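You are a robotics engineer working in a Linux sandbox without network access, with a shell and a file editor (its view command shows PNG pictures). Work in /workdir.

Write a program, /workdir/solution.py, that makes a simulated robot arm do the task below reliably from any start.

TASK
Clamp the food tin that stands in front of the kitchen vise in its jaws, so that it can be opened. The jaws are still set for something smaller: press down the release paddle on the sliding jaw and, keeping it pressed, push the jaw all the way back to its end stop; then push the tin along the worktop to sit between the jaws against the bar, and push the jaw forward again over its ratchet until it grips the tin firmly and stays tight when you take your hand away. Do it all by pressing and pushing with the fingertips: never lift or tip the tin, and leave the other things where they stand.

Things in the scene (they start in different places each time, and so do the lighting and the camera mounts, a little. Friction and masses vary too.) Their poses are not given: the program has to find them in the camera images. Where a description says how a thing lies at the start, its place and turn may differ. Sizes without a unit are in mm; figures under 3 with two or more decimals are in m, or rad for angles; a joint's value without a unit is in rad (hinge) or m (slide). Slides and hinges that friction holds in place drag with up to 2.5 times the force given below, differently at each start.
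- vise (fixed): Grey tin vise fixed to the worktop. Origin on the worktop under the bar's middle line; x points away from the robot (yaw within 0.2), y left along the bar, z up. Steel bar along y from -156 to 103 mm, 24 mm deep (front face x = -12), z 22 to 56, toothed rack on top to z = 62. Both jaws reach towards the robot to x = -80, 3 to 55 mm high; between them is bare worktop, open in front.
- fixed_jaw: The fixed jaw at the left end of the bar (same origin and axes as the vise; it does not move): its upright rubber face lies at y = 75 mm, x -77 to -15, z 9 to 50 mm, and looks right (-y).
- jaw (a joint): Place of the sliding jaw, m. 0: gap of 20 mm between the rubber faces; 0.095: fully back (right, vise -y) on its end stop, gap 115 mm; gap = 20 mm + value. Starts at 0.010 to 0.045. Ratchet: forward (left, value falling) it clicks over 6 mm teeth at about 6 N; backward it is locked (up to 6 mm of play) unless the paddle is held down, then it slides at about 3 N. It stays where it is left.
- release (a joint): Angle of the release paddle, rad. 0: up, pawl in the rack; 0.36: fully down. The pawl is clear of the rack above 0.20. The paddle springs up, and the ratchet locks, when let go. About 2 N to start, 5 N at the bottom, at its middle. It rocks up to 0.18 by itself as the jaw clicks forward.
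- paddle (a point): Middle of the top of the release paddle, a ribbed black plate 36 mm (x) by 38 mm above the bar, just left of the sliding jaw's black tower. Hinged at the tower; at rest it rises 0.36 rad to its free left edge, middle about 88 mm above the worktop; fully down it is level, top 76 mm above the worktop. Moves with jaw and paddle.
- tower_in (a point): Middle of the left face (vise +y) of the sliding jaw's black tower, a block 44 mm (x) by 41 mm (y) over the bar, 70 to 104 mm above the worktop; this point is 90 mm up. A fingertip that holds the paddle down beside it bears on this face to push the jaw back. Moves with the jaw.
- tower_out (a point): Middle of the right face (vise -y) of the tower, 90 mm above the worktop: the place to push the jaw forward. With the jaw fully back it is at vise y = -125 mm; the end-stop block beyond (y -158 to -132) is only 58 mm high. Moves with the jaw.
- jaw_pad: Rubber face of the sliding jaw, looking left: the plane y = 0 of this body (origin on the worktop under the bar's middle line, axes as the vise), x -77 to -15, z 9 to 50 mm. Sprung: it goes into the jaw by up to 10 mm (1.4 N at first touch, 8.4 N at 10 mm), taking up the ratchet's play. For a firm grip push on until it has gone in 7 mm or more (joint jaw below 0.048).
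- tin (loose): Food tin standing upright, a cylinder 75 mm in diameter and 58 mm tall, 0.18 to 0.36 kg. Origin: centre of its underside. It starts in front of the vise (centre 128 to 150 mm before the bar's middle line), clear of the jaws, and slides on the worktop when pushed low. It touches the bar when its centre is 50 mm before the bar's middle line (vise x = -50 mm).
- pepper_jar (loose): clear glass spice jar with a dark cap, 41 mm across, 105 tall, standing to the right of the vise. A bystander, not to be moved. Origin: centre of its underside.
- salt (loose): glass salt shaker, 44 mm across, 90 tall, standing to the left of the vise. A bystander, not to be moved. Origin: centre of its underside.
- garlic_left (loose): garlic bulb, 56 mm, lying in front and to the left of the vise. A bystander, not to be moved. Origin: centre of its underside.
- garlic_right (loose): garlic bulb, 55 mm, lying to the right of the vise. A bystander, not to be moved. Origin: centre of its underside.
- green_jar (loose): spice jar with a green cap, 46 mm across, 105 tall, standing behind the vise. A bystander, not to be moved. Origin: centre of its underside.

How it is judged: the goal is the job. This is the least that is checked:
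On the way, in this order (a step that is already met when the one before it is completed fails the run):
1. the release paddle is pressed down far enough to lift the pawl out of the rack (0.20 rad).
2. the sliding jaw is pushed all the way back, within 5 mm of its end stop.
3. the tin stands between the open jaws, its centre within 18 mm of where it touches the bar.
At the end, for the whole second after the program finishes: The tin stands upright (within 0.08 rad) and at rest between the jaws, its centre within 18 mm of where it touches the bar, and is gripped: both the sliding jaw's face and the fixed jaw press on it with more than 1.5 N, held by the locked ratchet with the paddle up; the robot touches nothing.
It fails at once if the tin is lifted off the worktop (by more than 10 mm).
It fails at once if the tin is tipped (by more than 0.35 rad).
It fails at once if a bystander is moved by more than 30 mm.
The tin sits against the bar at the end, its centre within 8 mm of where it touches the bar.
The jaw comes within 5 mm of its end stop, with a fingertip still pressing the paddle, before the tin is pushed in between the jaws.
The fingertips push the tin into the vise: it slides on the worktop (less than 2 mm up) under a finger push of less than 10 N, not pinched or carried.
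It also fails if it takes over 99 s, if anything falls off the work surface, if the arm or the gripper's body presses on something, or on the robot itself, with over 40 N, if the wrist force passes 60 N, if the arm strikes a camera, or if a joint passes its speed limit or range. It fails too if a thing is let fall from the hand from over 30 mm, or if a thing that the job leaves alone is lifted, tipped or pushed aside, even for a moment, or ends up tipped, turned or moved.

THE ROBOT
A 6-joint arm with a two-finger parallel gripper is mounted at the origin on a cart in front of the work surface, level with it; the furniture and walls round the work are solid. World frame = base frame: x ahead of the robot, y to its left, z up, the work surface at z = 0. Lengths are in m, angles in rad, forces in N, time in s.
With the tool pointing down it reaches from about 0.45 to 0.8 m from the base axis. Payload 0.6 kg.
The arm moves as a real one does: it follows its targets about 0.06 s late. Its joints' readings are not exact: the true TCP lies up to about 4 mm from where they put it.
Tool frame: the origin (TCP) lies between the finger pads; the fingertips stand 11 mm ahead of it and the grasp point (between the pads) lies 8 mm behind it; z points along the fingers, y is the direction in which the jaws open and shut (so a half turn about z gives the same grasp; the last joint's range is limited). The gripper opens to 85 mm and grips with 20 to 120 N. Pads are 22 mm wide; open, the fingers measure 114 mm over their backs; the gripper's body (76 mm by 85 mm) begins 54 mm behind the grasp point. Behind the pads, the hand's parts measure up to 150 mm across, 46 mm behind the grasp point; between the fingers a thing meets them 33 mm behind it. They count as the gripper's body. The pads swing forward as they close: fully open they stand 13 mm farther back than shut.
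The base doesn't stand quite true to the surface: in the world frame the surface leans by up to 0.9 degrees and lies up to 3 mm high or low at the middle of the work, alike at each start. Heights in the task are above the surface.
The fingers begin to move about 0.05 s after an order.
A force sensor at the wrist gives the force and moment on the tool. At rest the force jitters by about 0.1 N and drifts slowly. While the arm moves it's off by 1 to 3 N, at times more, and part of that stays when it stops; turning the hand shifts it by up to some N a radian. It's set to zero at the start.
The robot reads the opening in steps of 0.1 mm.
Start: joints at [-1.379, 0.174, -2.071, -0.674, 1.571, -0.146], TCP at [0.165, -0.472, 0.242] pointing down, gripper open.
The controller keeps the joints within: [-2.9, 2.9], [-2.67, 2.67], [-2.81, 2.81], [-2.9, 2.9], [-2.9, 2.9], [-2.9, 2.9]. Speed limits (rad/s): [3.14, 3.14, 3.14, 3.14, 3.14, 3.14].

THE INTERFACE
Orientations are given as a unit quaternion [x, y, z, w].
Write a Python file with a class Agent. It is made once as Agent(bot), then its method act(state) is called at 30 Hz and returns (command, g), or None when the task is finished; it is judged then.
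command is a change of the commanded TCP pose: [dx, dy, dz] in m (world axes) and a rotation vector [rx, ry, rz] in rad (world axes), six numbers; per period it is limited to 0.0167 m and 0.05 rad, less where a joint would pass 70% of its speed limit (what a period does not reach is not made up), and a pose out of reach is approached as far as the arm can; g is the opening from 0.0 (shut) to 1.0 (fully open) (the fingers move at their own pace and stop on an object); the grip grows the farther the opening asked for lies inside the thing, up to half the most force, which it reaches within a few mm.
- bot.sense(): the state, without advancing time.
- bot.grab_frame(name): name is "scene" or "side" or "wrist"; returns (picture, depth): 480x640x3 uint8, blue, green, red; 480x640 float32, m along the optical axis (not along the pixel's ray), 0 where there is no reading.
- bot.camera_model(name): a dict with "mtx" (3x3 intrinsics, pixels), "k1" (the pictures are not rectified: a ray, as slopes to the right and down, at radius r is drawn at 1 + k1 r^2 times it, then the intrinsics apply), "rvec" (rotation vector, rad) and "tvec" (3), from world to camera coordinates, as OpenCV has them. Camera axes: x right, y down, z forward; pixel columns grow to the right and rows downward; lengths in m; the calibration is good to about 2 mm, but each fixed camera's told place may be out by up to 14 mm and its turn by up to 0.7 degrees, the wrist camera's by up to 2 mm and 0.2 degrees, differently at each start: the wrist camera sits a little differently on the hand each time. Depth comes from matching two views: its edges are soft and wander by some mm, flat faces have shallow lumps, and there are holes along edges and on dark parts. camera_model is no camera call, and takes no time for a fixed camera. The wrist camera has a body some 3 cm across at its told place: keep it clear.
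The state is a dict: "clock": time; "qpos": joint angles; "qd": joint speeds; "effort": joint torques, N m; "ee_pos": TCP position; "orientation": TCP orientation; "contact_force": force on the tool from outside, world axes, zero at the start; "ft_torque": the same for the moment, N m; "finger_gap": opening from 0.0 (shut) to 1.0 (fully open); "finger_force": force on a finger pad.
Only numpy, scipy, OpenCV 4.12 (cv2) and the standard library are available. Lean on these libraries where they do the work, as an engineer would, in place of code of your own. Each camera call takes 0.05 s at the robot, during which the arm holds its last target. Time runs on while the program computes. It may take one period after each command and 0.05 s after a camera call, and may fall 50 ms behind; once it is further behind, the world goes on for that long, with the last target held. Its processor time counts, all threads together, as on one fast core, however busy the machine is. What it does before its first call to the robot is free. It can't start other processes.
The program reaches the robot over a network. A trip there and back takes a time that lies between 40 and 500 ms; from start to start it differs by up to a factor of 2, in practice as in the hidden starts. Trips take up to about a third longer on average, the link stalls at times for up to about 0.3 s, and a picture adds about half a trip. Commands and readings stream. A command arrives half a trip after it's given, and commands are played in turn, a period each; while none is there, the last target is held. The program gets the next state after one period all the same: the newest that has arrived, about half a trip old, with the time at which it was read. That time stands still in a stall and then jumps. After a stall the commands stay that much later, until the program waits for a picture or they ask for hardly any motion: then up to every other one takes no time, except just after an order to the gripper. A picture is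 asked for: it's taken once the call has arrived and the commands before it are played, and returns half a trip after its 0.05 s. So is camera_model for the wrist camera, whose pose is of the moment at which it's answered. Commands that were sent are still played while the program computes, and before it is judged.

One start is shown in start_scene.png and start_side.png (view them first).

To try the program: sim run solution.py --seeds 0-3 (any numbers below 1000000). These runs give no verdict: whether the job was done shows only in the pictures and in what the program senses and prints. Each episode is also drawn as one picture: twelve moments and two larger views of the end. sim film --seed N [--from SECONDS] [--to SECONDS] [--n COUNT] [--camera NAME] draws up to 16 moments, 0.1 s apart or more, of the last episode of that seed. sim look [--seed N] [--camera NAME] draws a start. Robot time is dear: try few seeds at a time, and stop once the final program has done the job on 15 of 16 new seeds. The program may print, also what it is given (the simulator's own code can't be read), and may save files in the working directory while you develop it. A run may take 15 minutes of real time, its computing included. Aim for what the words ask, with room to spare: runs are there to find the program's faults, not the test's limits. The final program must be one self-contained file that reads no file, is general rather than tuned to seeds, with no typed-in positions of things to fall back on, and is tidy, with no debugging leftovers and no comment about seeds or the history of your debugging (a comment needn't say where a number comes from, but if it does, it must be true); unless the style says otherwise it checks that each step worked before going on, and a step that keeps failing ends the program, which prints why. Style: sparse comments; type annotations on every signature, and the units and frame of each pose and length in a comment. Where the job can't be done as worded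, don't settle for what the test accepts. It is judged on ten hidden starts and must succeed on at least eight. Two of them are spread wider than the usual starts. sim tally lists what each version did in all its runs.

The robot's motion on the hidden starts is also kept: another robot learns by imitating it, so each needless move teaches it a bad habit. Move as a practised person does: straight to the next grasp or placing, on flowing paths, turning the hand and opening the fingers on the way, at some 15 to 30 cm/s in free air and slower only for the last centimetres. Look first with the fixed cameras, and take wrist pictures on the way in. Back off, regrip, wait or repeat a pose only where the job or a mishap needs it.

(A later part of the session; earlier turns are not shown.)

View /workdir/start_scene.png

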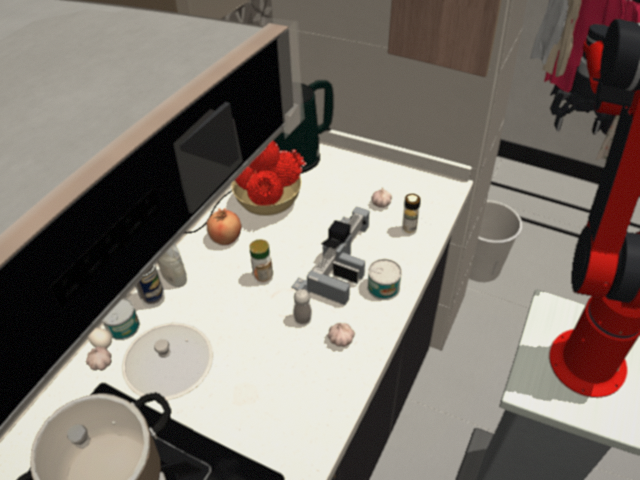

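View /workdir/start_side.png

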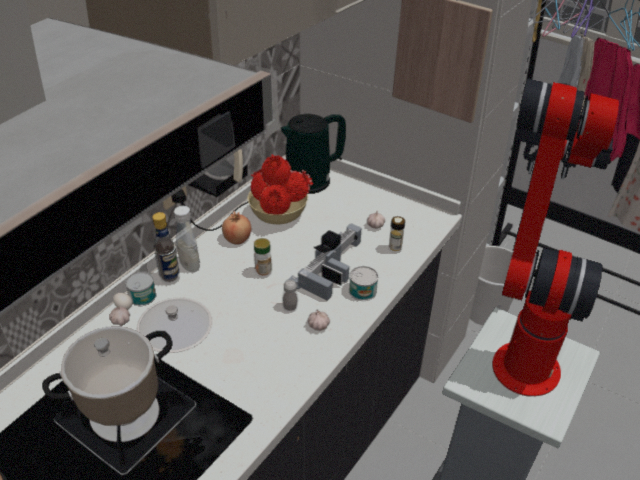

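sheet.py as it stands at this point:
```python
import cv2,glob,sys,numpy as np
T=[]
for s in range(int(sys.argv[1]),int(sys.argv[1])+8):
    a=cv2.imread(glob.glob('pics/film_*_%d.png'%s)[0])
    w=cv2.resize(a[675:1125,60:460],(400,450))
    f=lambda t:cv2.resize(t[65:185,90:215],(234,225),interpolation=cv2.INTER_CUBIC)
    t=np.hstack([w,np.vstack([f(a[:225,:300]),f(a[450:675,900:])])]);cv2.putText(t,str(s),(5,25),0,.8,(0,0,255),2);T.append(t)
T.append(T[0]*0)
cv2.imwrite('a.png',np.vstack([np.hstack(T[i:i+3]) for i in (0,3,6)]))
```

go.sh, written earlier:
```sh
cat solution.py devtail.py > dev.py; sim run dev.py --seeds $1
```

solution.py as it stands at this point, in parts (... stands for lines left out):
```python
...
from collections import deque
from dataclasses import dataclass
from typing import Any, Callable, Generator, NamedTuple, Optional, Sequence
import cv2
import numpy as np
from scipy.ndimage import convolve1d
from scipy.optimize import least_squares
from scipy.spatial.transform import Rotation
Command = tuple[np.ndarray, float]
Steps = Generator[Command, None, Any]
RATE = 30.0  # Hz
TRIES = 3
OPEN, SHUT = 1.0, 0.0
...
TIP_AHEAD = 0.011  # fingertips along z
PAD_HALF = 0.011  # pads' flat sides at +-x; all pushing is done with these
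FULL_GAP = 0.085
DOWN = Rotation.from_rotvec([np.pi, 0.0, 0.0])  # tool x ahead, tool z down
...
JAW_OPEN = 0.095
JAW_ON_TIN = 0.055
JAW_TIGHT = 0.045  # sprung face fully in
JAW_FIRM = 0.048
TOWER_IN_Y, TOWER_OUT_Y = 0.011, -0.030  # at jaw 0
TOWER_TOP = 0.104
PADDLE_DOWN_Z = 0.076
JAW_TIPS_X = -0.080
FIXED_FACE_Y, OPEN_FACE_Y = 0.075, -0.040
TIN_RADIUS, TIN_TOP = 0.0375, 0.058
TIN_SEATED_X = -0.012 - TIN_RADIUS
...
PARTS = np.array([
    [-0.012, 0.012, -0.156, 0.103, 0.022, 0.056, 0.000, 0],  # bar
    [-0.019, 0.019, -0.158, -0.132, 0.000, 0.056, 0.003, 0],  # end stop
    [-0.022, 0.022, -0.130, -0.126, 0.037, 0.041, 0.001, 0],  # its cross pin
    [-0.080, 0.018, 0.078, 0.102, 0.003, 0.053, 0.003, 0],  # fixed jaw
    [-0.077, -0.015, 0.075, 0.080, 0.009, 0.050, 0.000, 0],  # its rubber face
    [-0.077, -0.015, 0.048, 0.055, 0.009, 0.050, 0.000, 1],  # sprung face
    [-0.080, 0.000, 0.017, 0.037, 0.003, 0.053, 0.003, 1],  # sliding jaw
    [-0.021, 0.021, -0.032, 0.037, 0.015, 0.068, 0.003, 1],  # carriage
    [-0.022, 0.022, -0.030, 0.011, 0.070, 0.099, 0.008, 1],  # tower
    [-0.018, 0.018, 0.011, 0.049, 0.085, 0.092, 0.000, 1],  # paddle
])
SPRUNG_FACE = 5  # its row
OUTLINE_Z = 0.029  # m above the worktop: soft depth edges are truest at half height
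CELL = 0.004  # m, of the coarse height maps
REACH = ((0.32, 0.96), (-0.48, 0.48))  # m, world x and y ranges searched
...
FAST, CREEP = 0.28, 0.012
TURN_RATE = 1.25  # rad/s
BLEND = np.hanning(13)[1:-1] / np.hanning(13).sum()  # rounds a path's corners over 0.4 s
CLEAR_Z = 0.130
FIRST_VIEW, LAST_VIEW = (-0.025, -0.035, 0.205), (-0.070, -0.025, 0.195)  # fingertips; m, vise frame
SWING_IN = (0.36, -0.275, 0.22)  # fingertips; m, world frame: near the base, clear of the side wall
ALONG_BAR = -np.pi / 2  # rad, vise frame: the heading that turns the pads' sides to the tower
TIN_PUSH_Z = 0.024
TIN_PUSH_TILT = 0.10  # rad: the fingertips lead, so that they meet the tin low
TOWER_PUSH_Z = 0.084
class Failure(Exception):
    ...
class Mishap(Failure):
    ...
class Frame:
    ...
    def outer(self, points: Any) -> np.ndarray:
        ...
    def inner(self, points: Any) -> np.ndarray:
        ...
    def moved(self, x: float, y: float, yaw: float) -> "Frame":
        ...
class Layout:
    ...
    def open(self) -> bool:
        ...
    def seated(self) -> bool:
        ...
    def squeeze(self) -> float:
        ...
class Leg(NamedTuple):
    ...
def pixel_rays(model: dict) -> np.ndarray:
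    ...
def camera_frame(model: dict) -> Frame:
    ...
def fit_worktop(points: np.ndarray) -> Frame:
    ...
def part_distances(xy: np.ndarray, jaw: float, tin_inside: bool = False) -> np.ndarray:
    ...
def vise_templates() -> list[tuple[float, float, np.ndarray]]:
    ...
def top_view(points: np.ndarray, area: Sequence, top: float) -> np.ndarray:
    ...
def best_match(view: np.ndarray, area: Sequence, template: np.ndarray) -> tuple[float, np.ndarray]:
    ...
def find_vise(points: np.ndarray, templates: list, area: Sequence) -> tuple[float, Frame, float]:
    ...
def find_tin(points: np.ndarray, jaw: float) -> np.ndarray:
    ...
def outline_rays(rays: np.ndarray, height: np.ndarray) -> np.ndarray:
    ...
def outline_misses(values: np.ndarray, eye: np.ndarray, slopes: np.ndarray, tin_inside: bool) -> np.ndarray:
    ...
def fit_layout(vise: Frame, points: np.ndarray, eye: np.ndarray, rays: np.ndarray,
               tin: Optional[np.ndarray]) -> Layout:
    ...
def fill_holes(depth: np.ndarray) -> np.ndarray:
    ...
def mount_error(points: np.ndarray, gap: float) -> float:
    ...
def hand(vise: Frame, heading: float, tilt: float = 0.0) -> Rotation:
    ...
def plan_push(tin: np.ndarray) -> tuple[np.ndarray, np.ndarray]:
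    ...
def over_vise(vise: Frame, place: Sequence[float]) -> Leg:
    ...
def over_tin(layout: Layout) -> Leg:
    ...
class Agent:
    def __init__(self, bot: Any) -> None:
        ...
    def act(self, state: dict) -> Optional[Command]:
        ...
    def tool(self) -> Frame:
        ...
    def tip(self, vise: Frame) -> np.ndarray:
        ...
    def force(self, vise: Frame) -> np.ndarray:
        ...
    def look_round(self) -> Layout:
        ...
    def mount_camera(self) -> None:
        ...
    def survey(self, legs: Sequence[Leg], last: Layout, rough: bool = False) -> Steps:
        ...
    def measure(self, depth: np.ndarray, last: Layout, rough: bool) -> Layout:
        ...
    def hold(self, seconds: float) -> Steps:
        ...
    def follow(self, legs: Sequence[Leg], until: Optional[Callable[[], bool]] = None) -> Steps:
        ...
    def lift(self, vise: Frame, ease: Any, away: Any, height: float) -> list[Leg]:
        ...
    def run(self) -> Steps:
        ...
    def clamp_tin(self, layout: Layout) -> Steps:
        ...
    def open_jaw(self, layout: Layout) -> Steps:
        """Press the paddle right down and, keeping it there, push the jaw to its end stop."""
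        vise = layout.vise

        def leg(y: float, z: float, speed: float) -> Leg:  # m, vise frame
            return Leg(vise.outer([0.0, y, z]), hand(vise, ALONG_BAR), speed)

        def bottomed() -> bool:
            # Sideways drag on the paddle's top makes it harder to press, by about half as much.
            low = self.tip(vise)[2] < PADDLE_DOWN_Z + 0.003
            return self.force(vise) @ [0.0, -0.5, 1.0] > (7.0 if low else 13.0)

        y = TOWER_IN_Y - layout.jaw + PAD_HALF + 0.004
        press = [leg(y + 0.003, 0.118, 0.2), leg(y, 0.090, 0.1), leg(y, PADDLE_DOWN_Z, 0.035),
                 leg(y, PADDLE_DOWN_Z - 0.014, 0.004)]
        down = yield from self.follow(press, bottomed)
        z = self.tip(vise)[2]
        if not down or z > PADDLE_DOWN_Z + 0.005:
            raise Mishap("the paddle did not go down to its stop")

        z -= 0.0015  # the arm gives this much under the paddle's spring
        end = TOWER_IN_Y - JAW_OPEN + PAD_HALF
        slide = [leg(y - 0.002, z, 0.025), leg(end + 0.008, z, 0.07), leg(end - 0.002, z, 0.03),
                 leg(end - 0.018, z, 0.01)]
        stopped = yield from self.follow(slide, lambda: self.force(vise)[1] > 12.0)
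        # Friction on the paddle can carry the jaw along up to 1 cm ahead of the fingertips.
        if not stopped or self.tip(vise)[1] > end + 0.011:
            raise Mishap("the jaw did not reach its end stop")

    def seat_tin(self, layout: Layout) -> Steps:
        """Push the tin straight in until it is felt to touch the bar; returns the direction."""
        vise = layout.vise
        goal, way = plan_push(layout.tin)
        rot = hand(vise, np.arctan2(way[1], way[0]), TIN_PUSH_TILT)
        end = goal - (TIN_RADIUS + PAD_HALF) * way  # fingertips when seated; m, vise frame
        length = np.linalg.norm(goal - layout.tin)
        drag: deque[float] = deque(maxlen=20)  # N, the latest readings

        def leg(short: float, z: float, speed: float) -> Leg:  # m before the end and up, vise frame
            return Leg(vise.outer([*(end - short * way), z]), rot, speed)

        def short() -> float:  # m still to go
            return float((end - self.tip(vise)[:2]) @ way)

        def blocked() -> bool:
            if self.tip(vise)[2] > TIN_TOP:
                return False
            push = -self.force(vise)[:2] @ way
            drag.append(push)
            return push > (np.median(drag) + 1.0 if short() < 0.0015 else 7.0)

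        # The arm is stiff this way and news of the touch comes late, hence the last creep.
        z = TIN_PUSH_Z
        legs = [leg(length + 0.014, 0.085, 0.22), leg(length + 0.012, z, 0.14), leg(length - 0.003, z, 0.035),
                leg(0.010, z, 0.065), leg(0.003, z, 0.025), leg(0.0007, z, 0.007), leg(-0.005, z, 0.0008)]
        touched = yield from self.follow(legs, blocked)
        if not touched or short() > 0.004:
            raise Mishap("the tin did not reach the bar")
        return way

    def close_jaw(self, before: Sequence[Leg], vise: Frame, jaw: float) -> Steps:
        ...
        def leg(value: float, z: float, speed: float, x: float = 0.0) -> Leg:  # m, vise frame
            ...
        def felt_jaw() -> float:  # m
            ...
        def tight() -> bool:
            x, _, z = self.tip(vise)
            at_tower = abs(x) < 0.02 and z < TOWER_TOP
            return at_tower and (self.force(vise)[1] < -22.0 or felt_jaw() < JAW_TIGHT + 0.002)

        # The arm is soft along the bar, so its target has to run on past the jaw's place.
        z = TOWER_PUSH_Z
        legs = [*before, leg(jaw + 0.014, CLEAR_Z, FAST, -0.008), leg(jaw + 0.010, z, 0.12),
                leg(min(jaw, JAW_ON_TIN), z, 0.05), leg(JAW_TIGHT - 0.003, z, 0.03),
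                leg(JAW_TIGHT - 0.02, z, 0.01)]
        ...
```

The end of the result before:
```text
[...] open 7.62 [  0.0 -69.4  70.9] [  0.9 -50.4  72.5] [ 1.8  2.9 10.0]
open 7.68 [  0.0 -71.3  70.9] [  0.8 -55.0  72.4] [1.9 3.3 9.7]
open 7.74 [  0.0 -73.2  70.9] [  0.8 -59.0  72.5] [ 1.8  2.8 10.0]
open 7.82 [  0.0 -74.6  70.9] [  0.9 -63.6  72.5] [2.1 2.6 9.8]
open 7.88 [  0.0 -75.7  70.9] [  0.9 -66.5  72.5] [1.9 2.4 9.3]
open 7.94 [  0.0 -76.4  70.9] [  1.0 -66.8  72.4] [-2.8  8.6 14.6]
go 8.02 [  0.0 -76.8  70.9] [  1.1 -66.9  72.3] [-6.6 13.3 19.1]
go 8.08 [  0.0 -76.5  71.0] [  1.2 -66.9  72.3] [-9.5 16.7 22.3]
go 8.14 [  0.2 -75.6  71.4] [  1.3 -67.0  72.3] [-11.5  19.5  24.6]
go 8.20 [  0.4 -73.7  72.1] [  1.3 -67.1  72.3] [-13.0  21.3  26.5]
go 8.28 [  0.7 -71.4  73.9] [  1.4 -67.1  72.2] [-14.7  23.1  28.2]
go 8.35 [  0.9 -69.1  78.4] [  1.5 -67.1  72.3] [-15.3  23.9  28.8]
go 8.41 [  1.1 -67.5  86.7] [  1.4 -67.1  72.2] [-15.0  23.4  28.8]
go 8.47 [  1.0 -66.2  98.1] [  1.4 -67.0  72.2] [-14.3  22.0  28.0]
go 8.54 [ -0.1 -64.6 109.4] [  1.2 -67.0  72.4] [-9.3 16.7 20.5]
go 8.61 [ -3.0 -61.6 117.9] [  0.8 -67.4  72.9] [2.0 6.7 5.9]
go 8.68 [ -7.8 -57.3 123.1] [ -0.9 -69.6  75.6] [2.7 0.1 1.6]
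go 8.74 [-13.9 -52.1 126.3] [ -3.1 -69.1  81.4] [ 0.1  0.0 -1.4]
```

```bash
cd /workdir; python3 - <<'E'
s=open('solution.py').read()
def rep(a,b):
    global s
    assert a in s,a
    s=s.replace(a,b)
a=s.index("        z -= 0.0015");b=s.index("    def seat_tin")
s=s[:a]+'''        z -= 0.0015  # the arm gives this much under the paddle's spring
        slide = [leg(y - 0.002, z, 0.025), leg(end + 0.015, z, 0.07), leg(end + 0.006, z, 0.03),
                 leg(end - 0.016, z, 0.008)]
        stopped = yield from self.follow(slide, blocked)
        if not (stopped and near_end()):
            raise Mishap("the jaw did not reach its end stop")

'''+s[b:]
rep('''        vise = layout.vise

        def leg(y: float, z: float, speed: float)''','''        vise = layout.vise
        end = TOWER_IN_Y - JAW_OPEN + PAD_HALF  # fingertips' y beside the tower; m, vise frame
        drag: deque[float] = deque(maxlen=20)  # N, the latest readings

        def leg(y: float, z: float, speed: float)''')
rep('''        y = TOWER_IN_Y - layout.jaw''','''        def near_end() -> bool:
            # Friction on the paddle can carry the jaw along up to 1 cm ahead of the fingertips.
            return self.tip(vise)[1] < end + 0.010

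        def blocked() -> bool:
            push = self.force(vise)[1]
            drag.append(push)
            return push > (min(np.median(drag) + 3.0, 12.0) if near_end() else 12.0)

        y = TOWER_IN_Y - layout.jaw''')
rep("leg(JAW_TIGHT - 0.02, z, 0.01)]","leg(JAW_TIGHT - 0.02, z, 0.008)]")
open('solution.py','w').write(s)
E
mv data/r*.pkl old; for s in 1011 1014 1001 0; do sh go.sh $s | grep -v "mount err\|drawn\|1 run\|fixed"; done
```

```text
seed 1011: ran (23.73 s, 0.5 s of it while the program computed)
  peaks (forces smoothed over 0.04 s; joint_speed as a share of its limit): {'wrist_N': 20.72, 'joint_speed': 0.45}
  printed:
    wrist t=3.7 [ 599.5 -109.1    2.5] [-0.0106 -0.003  -0.0344] jaw 34.9 tin [-134.3   37.7]
        open True t=6.5 [ 0.7 -9.2 72.4] [1.6 2.6 8.5] 
        open True t=8.1 [  1.  -66.7  72.4] [-0.6  6.3 13.3] 
    wrist t=10.8 [ 598.3 -109.     2.2] [-0.0104 -0.0061 -0.0355] jaw 95.1 tin [-133.2   37.1]
        seat True t=16.0 [-96.8  32.1  24.2] [-1.8  0.2  0.6] goal y 25.5 short -0.77
        close True t=20.3 [ -0.4 -87.4  84.8] [ 3.1 -8.6 -2.8] 
    wrist t=22.3 [ 597.8 -109.9    2.1] [-0.0103 -0.0023 -0.0315] jaw 47.7 tin [-48.4  39.5]
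    The tin is clamped against the bar.
        peak open 14.2    peak open 21.2    peak seat 3.7    peak close 18.8 key 56334
seed 1014: ran (24.86 s, 0.47 s of it while the program computed)
  peaks (forces smoothed over 0.04 s; joint_speed as a share of its limit): {'wrist_N': 22.32, 'joint_speed': 0.4}
  printed:
    wrist t=4.0 [612.9 -33.2   0.6] [-0.008  -0.0059  0.1896] jaw 18.2 tin [-138.5    0.2]
        open True t=6.8 [ 1.5  7.7 73.2] [-0.   3.6  9.1] 
        open True t=8.8 [  1.7 -67.5  73.5] [-0.8  7.4 12.3] 
    wrist t=11.9 [612.7 -34.6   0.1] [-0.0068 -0.0013  0.1859] jaw 95.5 tin [-138.7   -0.5]
        seat True t=16.9 [-95.2  14.1  24.1] [-2.1 -0.4  1.6] goal y 29.5 short -0.28
        close True t=21.3 [ -0.9 -88.   84.7] [  5.8 -15.2  -8.4] 
    wrist t=23.4 [612.2 -34.7   0.4] [-0.007  -0.0052  0.1894] jaw 47.6 tin [-49.3  39.8]
    The tin is clamped against the bar.
        peak open 16.4    peak open 22.5    peak seat 5.1    peak close 23.1 key 54021
seed 1001: ran (26.29 s, 0.47 s of it while the program computed)
  peaks (forces smoothed over 0.04 s; joint_speed as a share of its limit): {'wrist_N': 33.16, 'joint_speed': 0.4}
  printed:
    wrist t=4.4 [619.1 -65.8  -0.7] [-0.0065 -0.0025  0.1305] jaw 24.6 tin [-148.6   -2.8]
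        open True t=7.0 [ 2.   2.5 75. ] [-3.6  4.7  9.8] 
        open True t=9.2 [  2.5 -67.8  75.5] [-1.7  7.9 10.1] 
    wrist t=12.4 [620.9 -68.5  -1.1] [-0.0111 -0.0014  0.1336] jaw 96.2 tin [-148.6   -2.9]
        seat True t=17.8 [-95.4  14.5  23.9] [-2.6 -0.3  1.9] goal y 29.5 short -0.20
        close True t=22.6 [ -1.4 -87.7  84.4] [  9.5 -16.7 -11.8] 
    wrist t=24.8 [618.3 -67.6  -1. ] [-0.0062 -0.0021  0.1354] jaw 47.8 tin [-49.  39.]
    The tin is clamped against the bar.
        peak open 20.2    peak open 24.0    peak seat 6.7    peak close 33.1 key 52734
seed 0: ran (27.22 s, 0.51 s of it while the program computed)
  peaks (forces smoothed over 0.04 s; joint_speed as a share of its limit): {'wrist_N': 23.86, 'joint_speed': 0.38}
  printed:
    wrist t=4.2 [624.2 -91.4   1.8] [-0.0075 -0.0086 -0.2024] jaw 35.7 tin [-132.1   43.7]
        open True t=7.4 [ 1.6 -7.8 72.9] [-3.1  5.5  9.8] 
        open True t=9.6 [  1.8 -67.5  73.4] [-1.3  8.8  9.9] 
    wrist t=12.3 [622.5 -92.3   0.5] [-0.0042 -0.0047 -0.204 ] jaw 95.6 tin [-132.3   43.9]
        seat True t=18.7 [-94.8  32.9  24. ] [-2.6  0.5  2.1] goal y 19.5 short -1.20
        close True t=23.3 [  0.2 -88.   84.5] [  6.6 -17.8  -5.6] 
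    wrist t=25.8 [622.5 -92.4   1.2] [-0.007  -0.0075 -0.1997] jaw 47.4 tin [-49.2  38.5]
    The tin is clamped against the bar.
        peak open 22.7    peak open 19.2    peak seat 7.1    peak close 24.2 key 51904
```

```bash
cd /workdir; sim run solution.py --seeds 2000-2007 | grep -v "drawn\|printed"; python3 sheet.py 2000; cp a.png b.png; sim run solution.py --seeds 2008-2015 | grep -v "drawn\|printed"; python3 sheet.py 2008; sim tally | tail -3; awk 'length>110' solution.py; sed -n '/def open_jaw/,/def seat_tin/p' solution.py
```

View /workdir/b.png

View /workdir/a.png

```text
seed 2000: ran (23.65 s, 0.49 s of it while the program computed)
  peaks (forces smoothed over 0.04 s; joint_speed as a share of its limit): {'wrist_N': 18.51, 'joint_speed': 0.39}
    The tin is clamped against the bar.
seed 2001: ran (25.72 s, 0.47 s of it while the program computed)
  peaks (forces smoothed over 0.04 s; joint_speed as a share of its limit): {'wrist_N': 27.32, 'joint_speed': 0.38}
    The tin is clamped against the bar.
seed 2002: ran (26.97 s, 0.47 s of it while the program computed)
  peaks (forces smoothed over 0.04 s; joint_speed as a share of its limit): {'wrist_N': 21.34, 'joint_speed': 0.33}
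    The tin is clamped against the bar.
seed 2003: ran (25.41 s, 0.5 s of it while the program computed)
  peaks (forces smoothed over 0.04 s; joint_speed as a share of its limit): {'wrist_N': 20.17, 'joint_speed': 0.44}
    The tin is clamped against the bar.
seed 2004: ran (25.54 s, 0.46 s of it while the program computed)
  peaks (forces smoothed over 0.04 s; joint_speed as a share of its limit): {'wrist_N': 20.24, 'joint_speed': 0.39}
    The tin is clamped against the bar.
seed 2005: ran (25.87 s, 0.46 s of it while the program computed)
  peaks (forces smoothed over 0.04 s; joint_speed as a share of its limit): {'wrist_N': 23.46, 'joint_speed': 0.36}
    The tin is clamped against the bar.
seed 2006: ran (24.91 s, 0.47 s of it while the program computed)
  peaks (forces smoothed over 0.04 s; joint_speed as a share of its limit): {'wrist_N': 18.55, 'joint_speed': 0.34}
    The tin is clamped against the bar.
seed 2007: ran (25.81 s, 0.51 s of it while the program computed)
  peaks (forces smoothed over 0.04 s; joint_speed as a share of its limit): {'wrist_N': 22.02, 'joint_speed': 0.38}
    The tin is clamped against the bar.
8 run
seed 2008: ran (26.19 s, 0.49 s of it while the program computed)
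  peaks (forces smoothed over 0.04 s; joint_speed as a share of its limit): {'wrist_N': 19.09, 'joint_speed': 0.38}
    The tin is clamped against the bar.
seed 2009: ran (27.55 s, 0.47 s of it while the program computed)
  peaks (forces smoothed over 0.04 s; joint_speed as a share of its limit): {'wrist_N': 22.86, 'joint_speed': 0.35}
    The tin is clamped against the bar.
seed 2010: ran (24.65 s, 0.48 s of it while the program computed)
  peaks (forces smoothed over 0.04 s; joint_speed as a share of its limit): {'wrist_N': 23.12, 'joint_speed': 0.44}
    The tin is clamped against the bar.
seed 2011: ran (25.33 s, 0.48 s of it while the program computed)
  peaks (forces smoothed over 0.04 s; joint_speed as a share of its limit): {'wrist_N': 23.54, 'joint_speed': 0.39}
    The tin is clamped against the bar.
seed 2012: ran (25.34 s, 0.45 s of it while the program computed)
  peaks (forces smoothed over 0.04 s; joint_speed as a share of its limit): {'wrist_N': 17.28, 'joint_speed': 0.43}
    The tin is clamped against the bar.
seed 2013: ran (26.74 s, 0.48 s of it while the program computed)
  peaks (forces smoothed over 0.04 s; joint_speed as a share of its limit): {'wrist_N': 20.79, 'joint_speed': 0.36}
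    The tin is clamped against the bar.
seed 2014: ran (27.17 s, 0.51 s of it while the program computed)
  peaks (forces smoothed over 0.04 s; joint_speed as a share of its limit): {'wrist_N': 26.05, 'joint_speed': 0.41}
    The tin is clamped against the bar.
seed 2015: ran (25.47 s, 0.48 s of it while the program computed)
  peaks (forces smoothed over 0.04 s; joint_speed as a share of its limit): {'wrist_N': 24.96, 'joint_speed': 0.4}
    The tin is clamped against the bar.
8 run
version 10, dev.py: 2 runs, on seeds 1011,1014; peak wrist force 42 N, highest fall 0 mm, largest shift of a thing to be left alone 0 mm
version 11, dev.py: 4 runs, on seeds 0,1001,1011,1014; peak wrist force 33 N, highest fall 0 mm, largest shift of a thing to be left alone 0 mm
version 12, solution.py as it stands: 16 runs, on seeds 2000-2015; peak wrist force 27 N, highest fall 0 mm, largest shift of a thing to be left alone 0 mm
    def open_jaw(self, layout: Layout) -> Steps:
        """Press the paddle right down and, keeping it there, push the jaw to its end stop."""
        vise = layout.vise
        end = TOWER_IN_Y - JAW_OPEN + PAD_HALF  # fingertips' y beside the tower; m, vise frame
        drag: deque[float] = deque(maxlen=20)  # N, the latest readings

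        def leg(y: float, z: float, speed: float) -> Leg:  # m, vise frame
            return Leg(vise.outer([0.0, y, z]), hand(vise, ALONG_BAR), speed)

        def bottomed() -> bool:
            # Sideways drag on the paddle's top makes it harder to press, by about half as much.
            low = self.tip(vise)[2] < PADDLE_DOWN_Z + 0.003
            return self.force(vise) @ [0.0, -0.5, 1.0] > (7.0 if low else 13.0)

        def near_end() -> bool:
            # Friction on the paddle can carry the jaw along up to 1 cm ahead of the fingertips.
            return self.tip(vise)[1] < end + 0.010

        def blocked() -> bool:
            push = self.force(vise)[1]
            drag.append(push)
            return push > (min(np.median(drag) + 3.0, 12.0) if near_end() else 12.0)

        y = TOWER_IN_Y - layout.jaw + PAD_HALF + 0.004
        press = [leg(y + 0.003, 0.118, 0.2), leg(y, 0.090, 0.1), leg(y, PADDLE_DOWN_Z, 0.035),
                 leg(y, PADDLE_DOWN_Z - 0.014, 0.004)]
        down = yield from self.follow(press, bottomed)
        z = self.tip(vise)[2]
        if not down or z > PADDLE_DOWN_Z + 0.005:
            raise Mishap("the paddle did not go down to its stop")

        z -= 0.0015  # the arm gives this much under the paddle's spring
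        slide = [leg(y - 0.002, z, 0.025), leg(end + 0.015, z, 0.07), leg(end + 0.006, z, 0.03),
                 leg(end - 0.016, z, 0.008)]
        stopped = yield from self.follow(slide, blocked)
        if not (stopped and near_end()):
            raise Mishap("the jaw did not reach its end stop")

    def seat_tin(self, layout: Layout) -> Steps:
```

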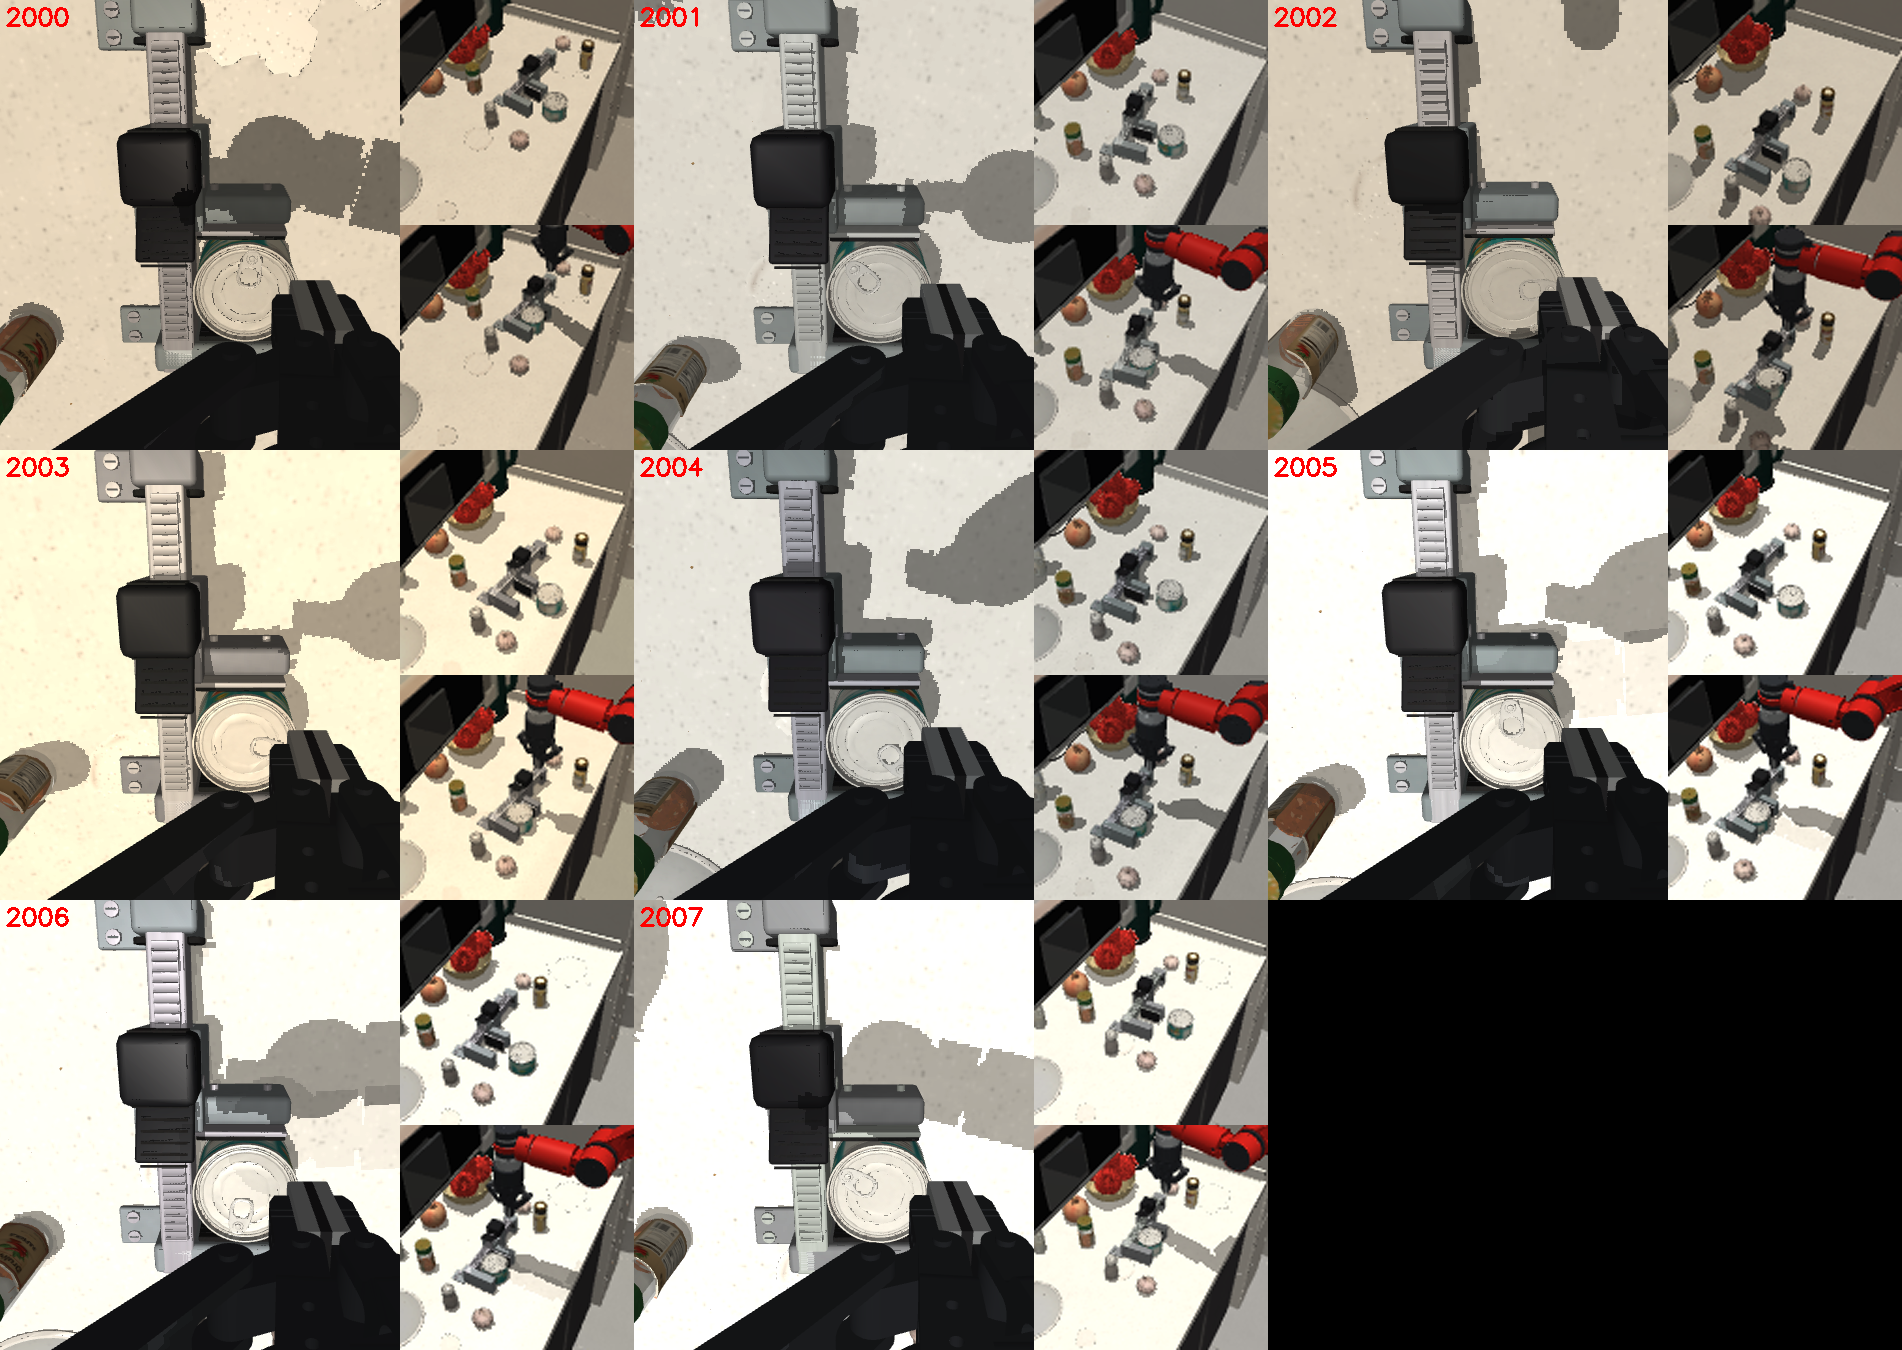

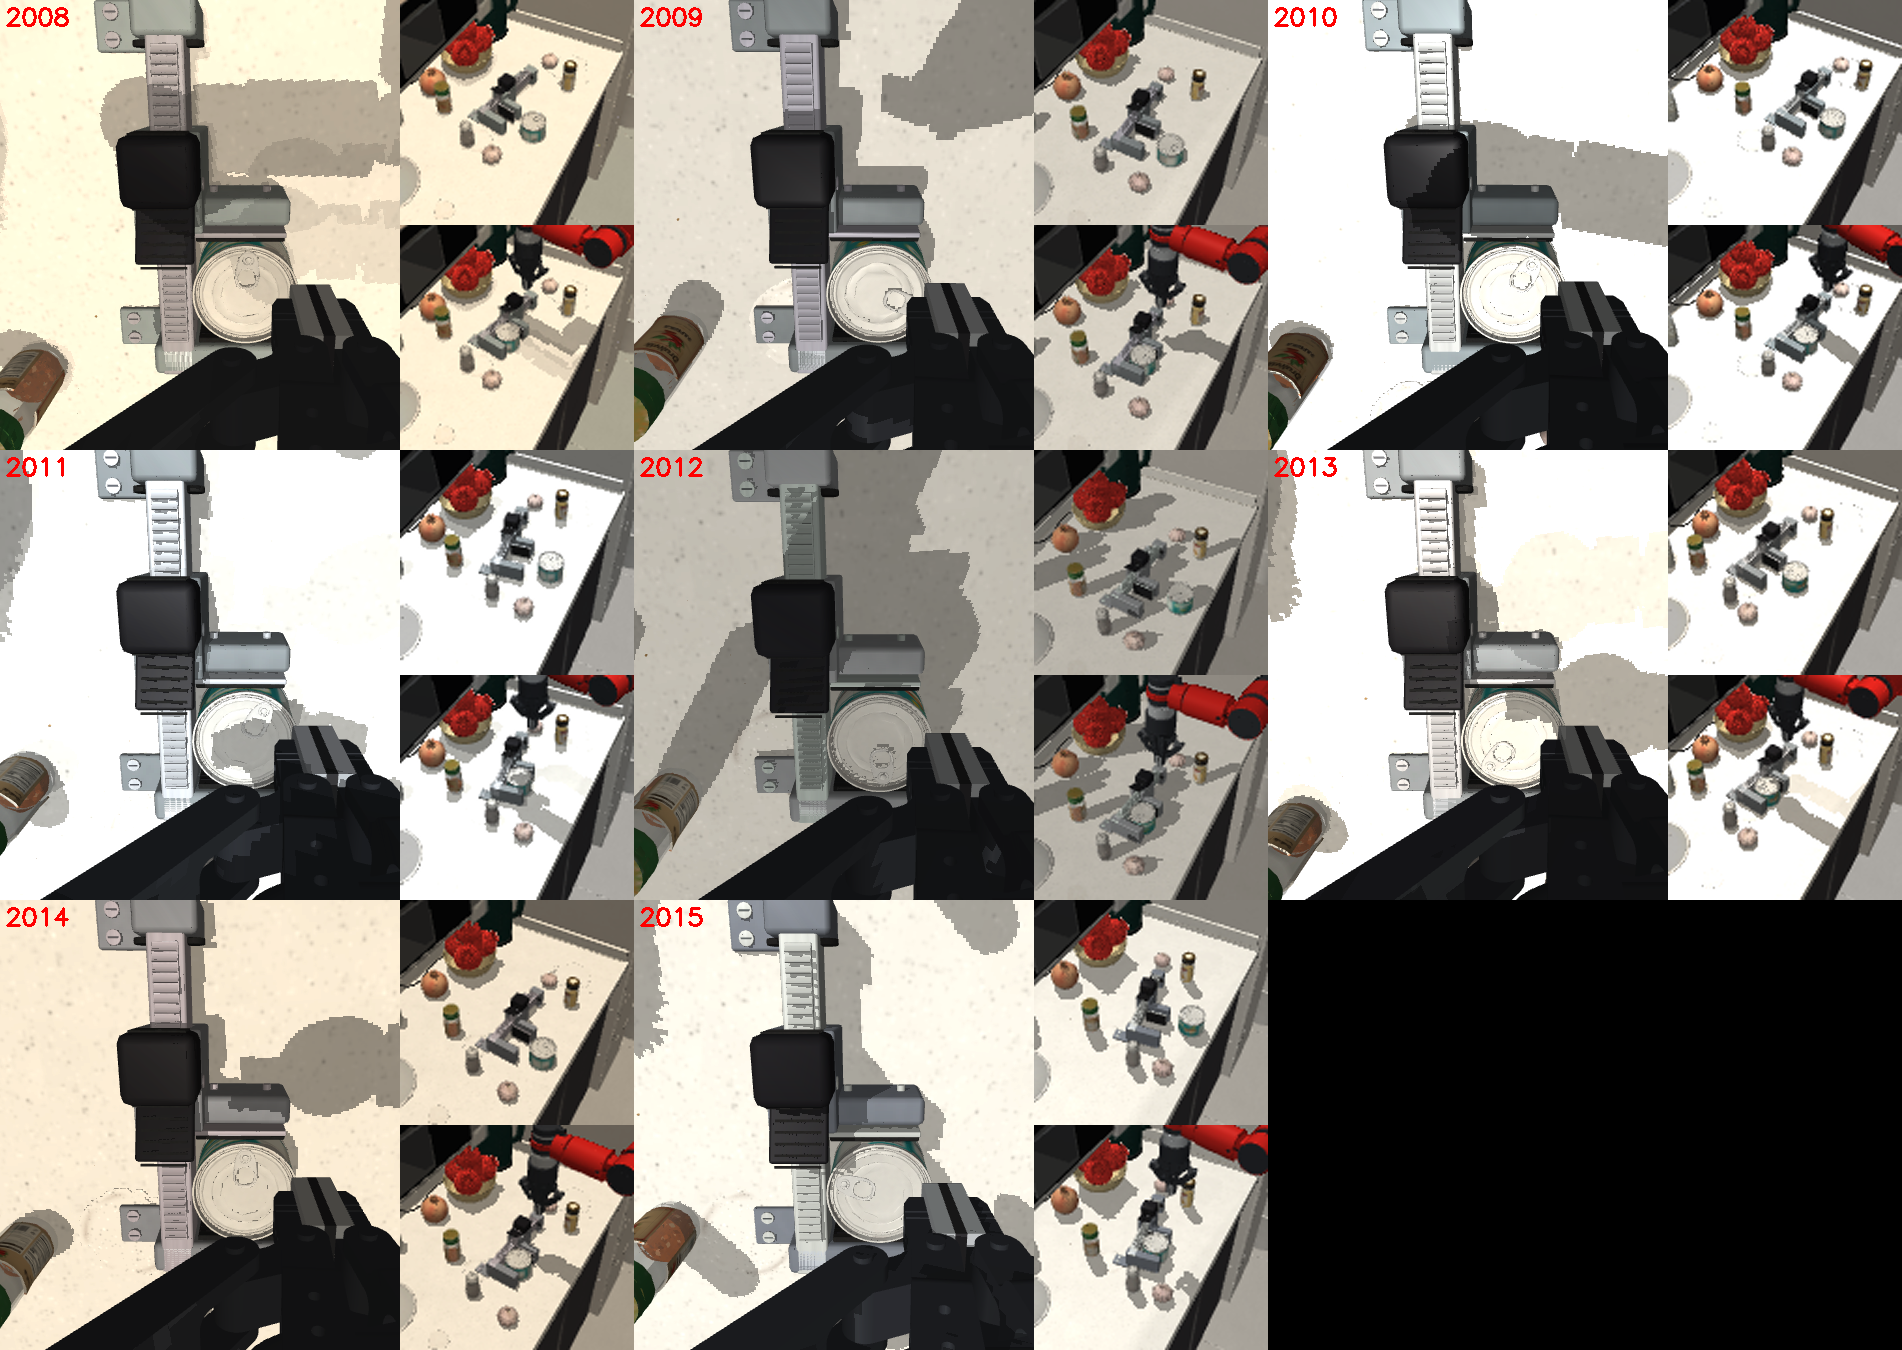

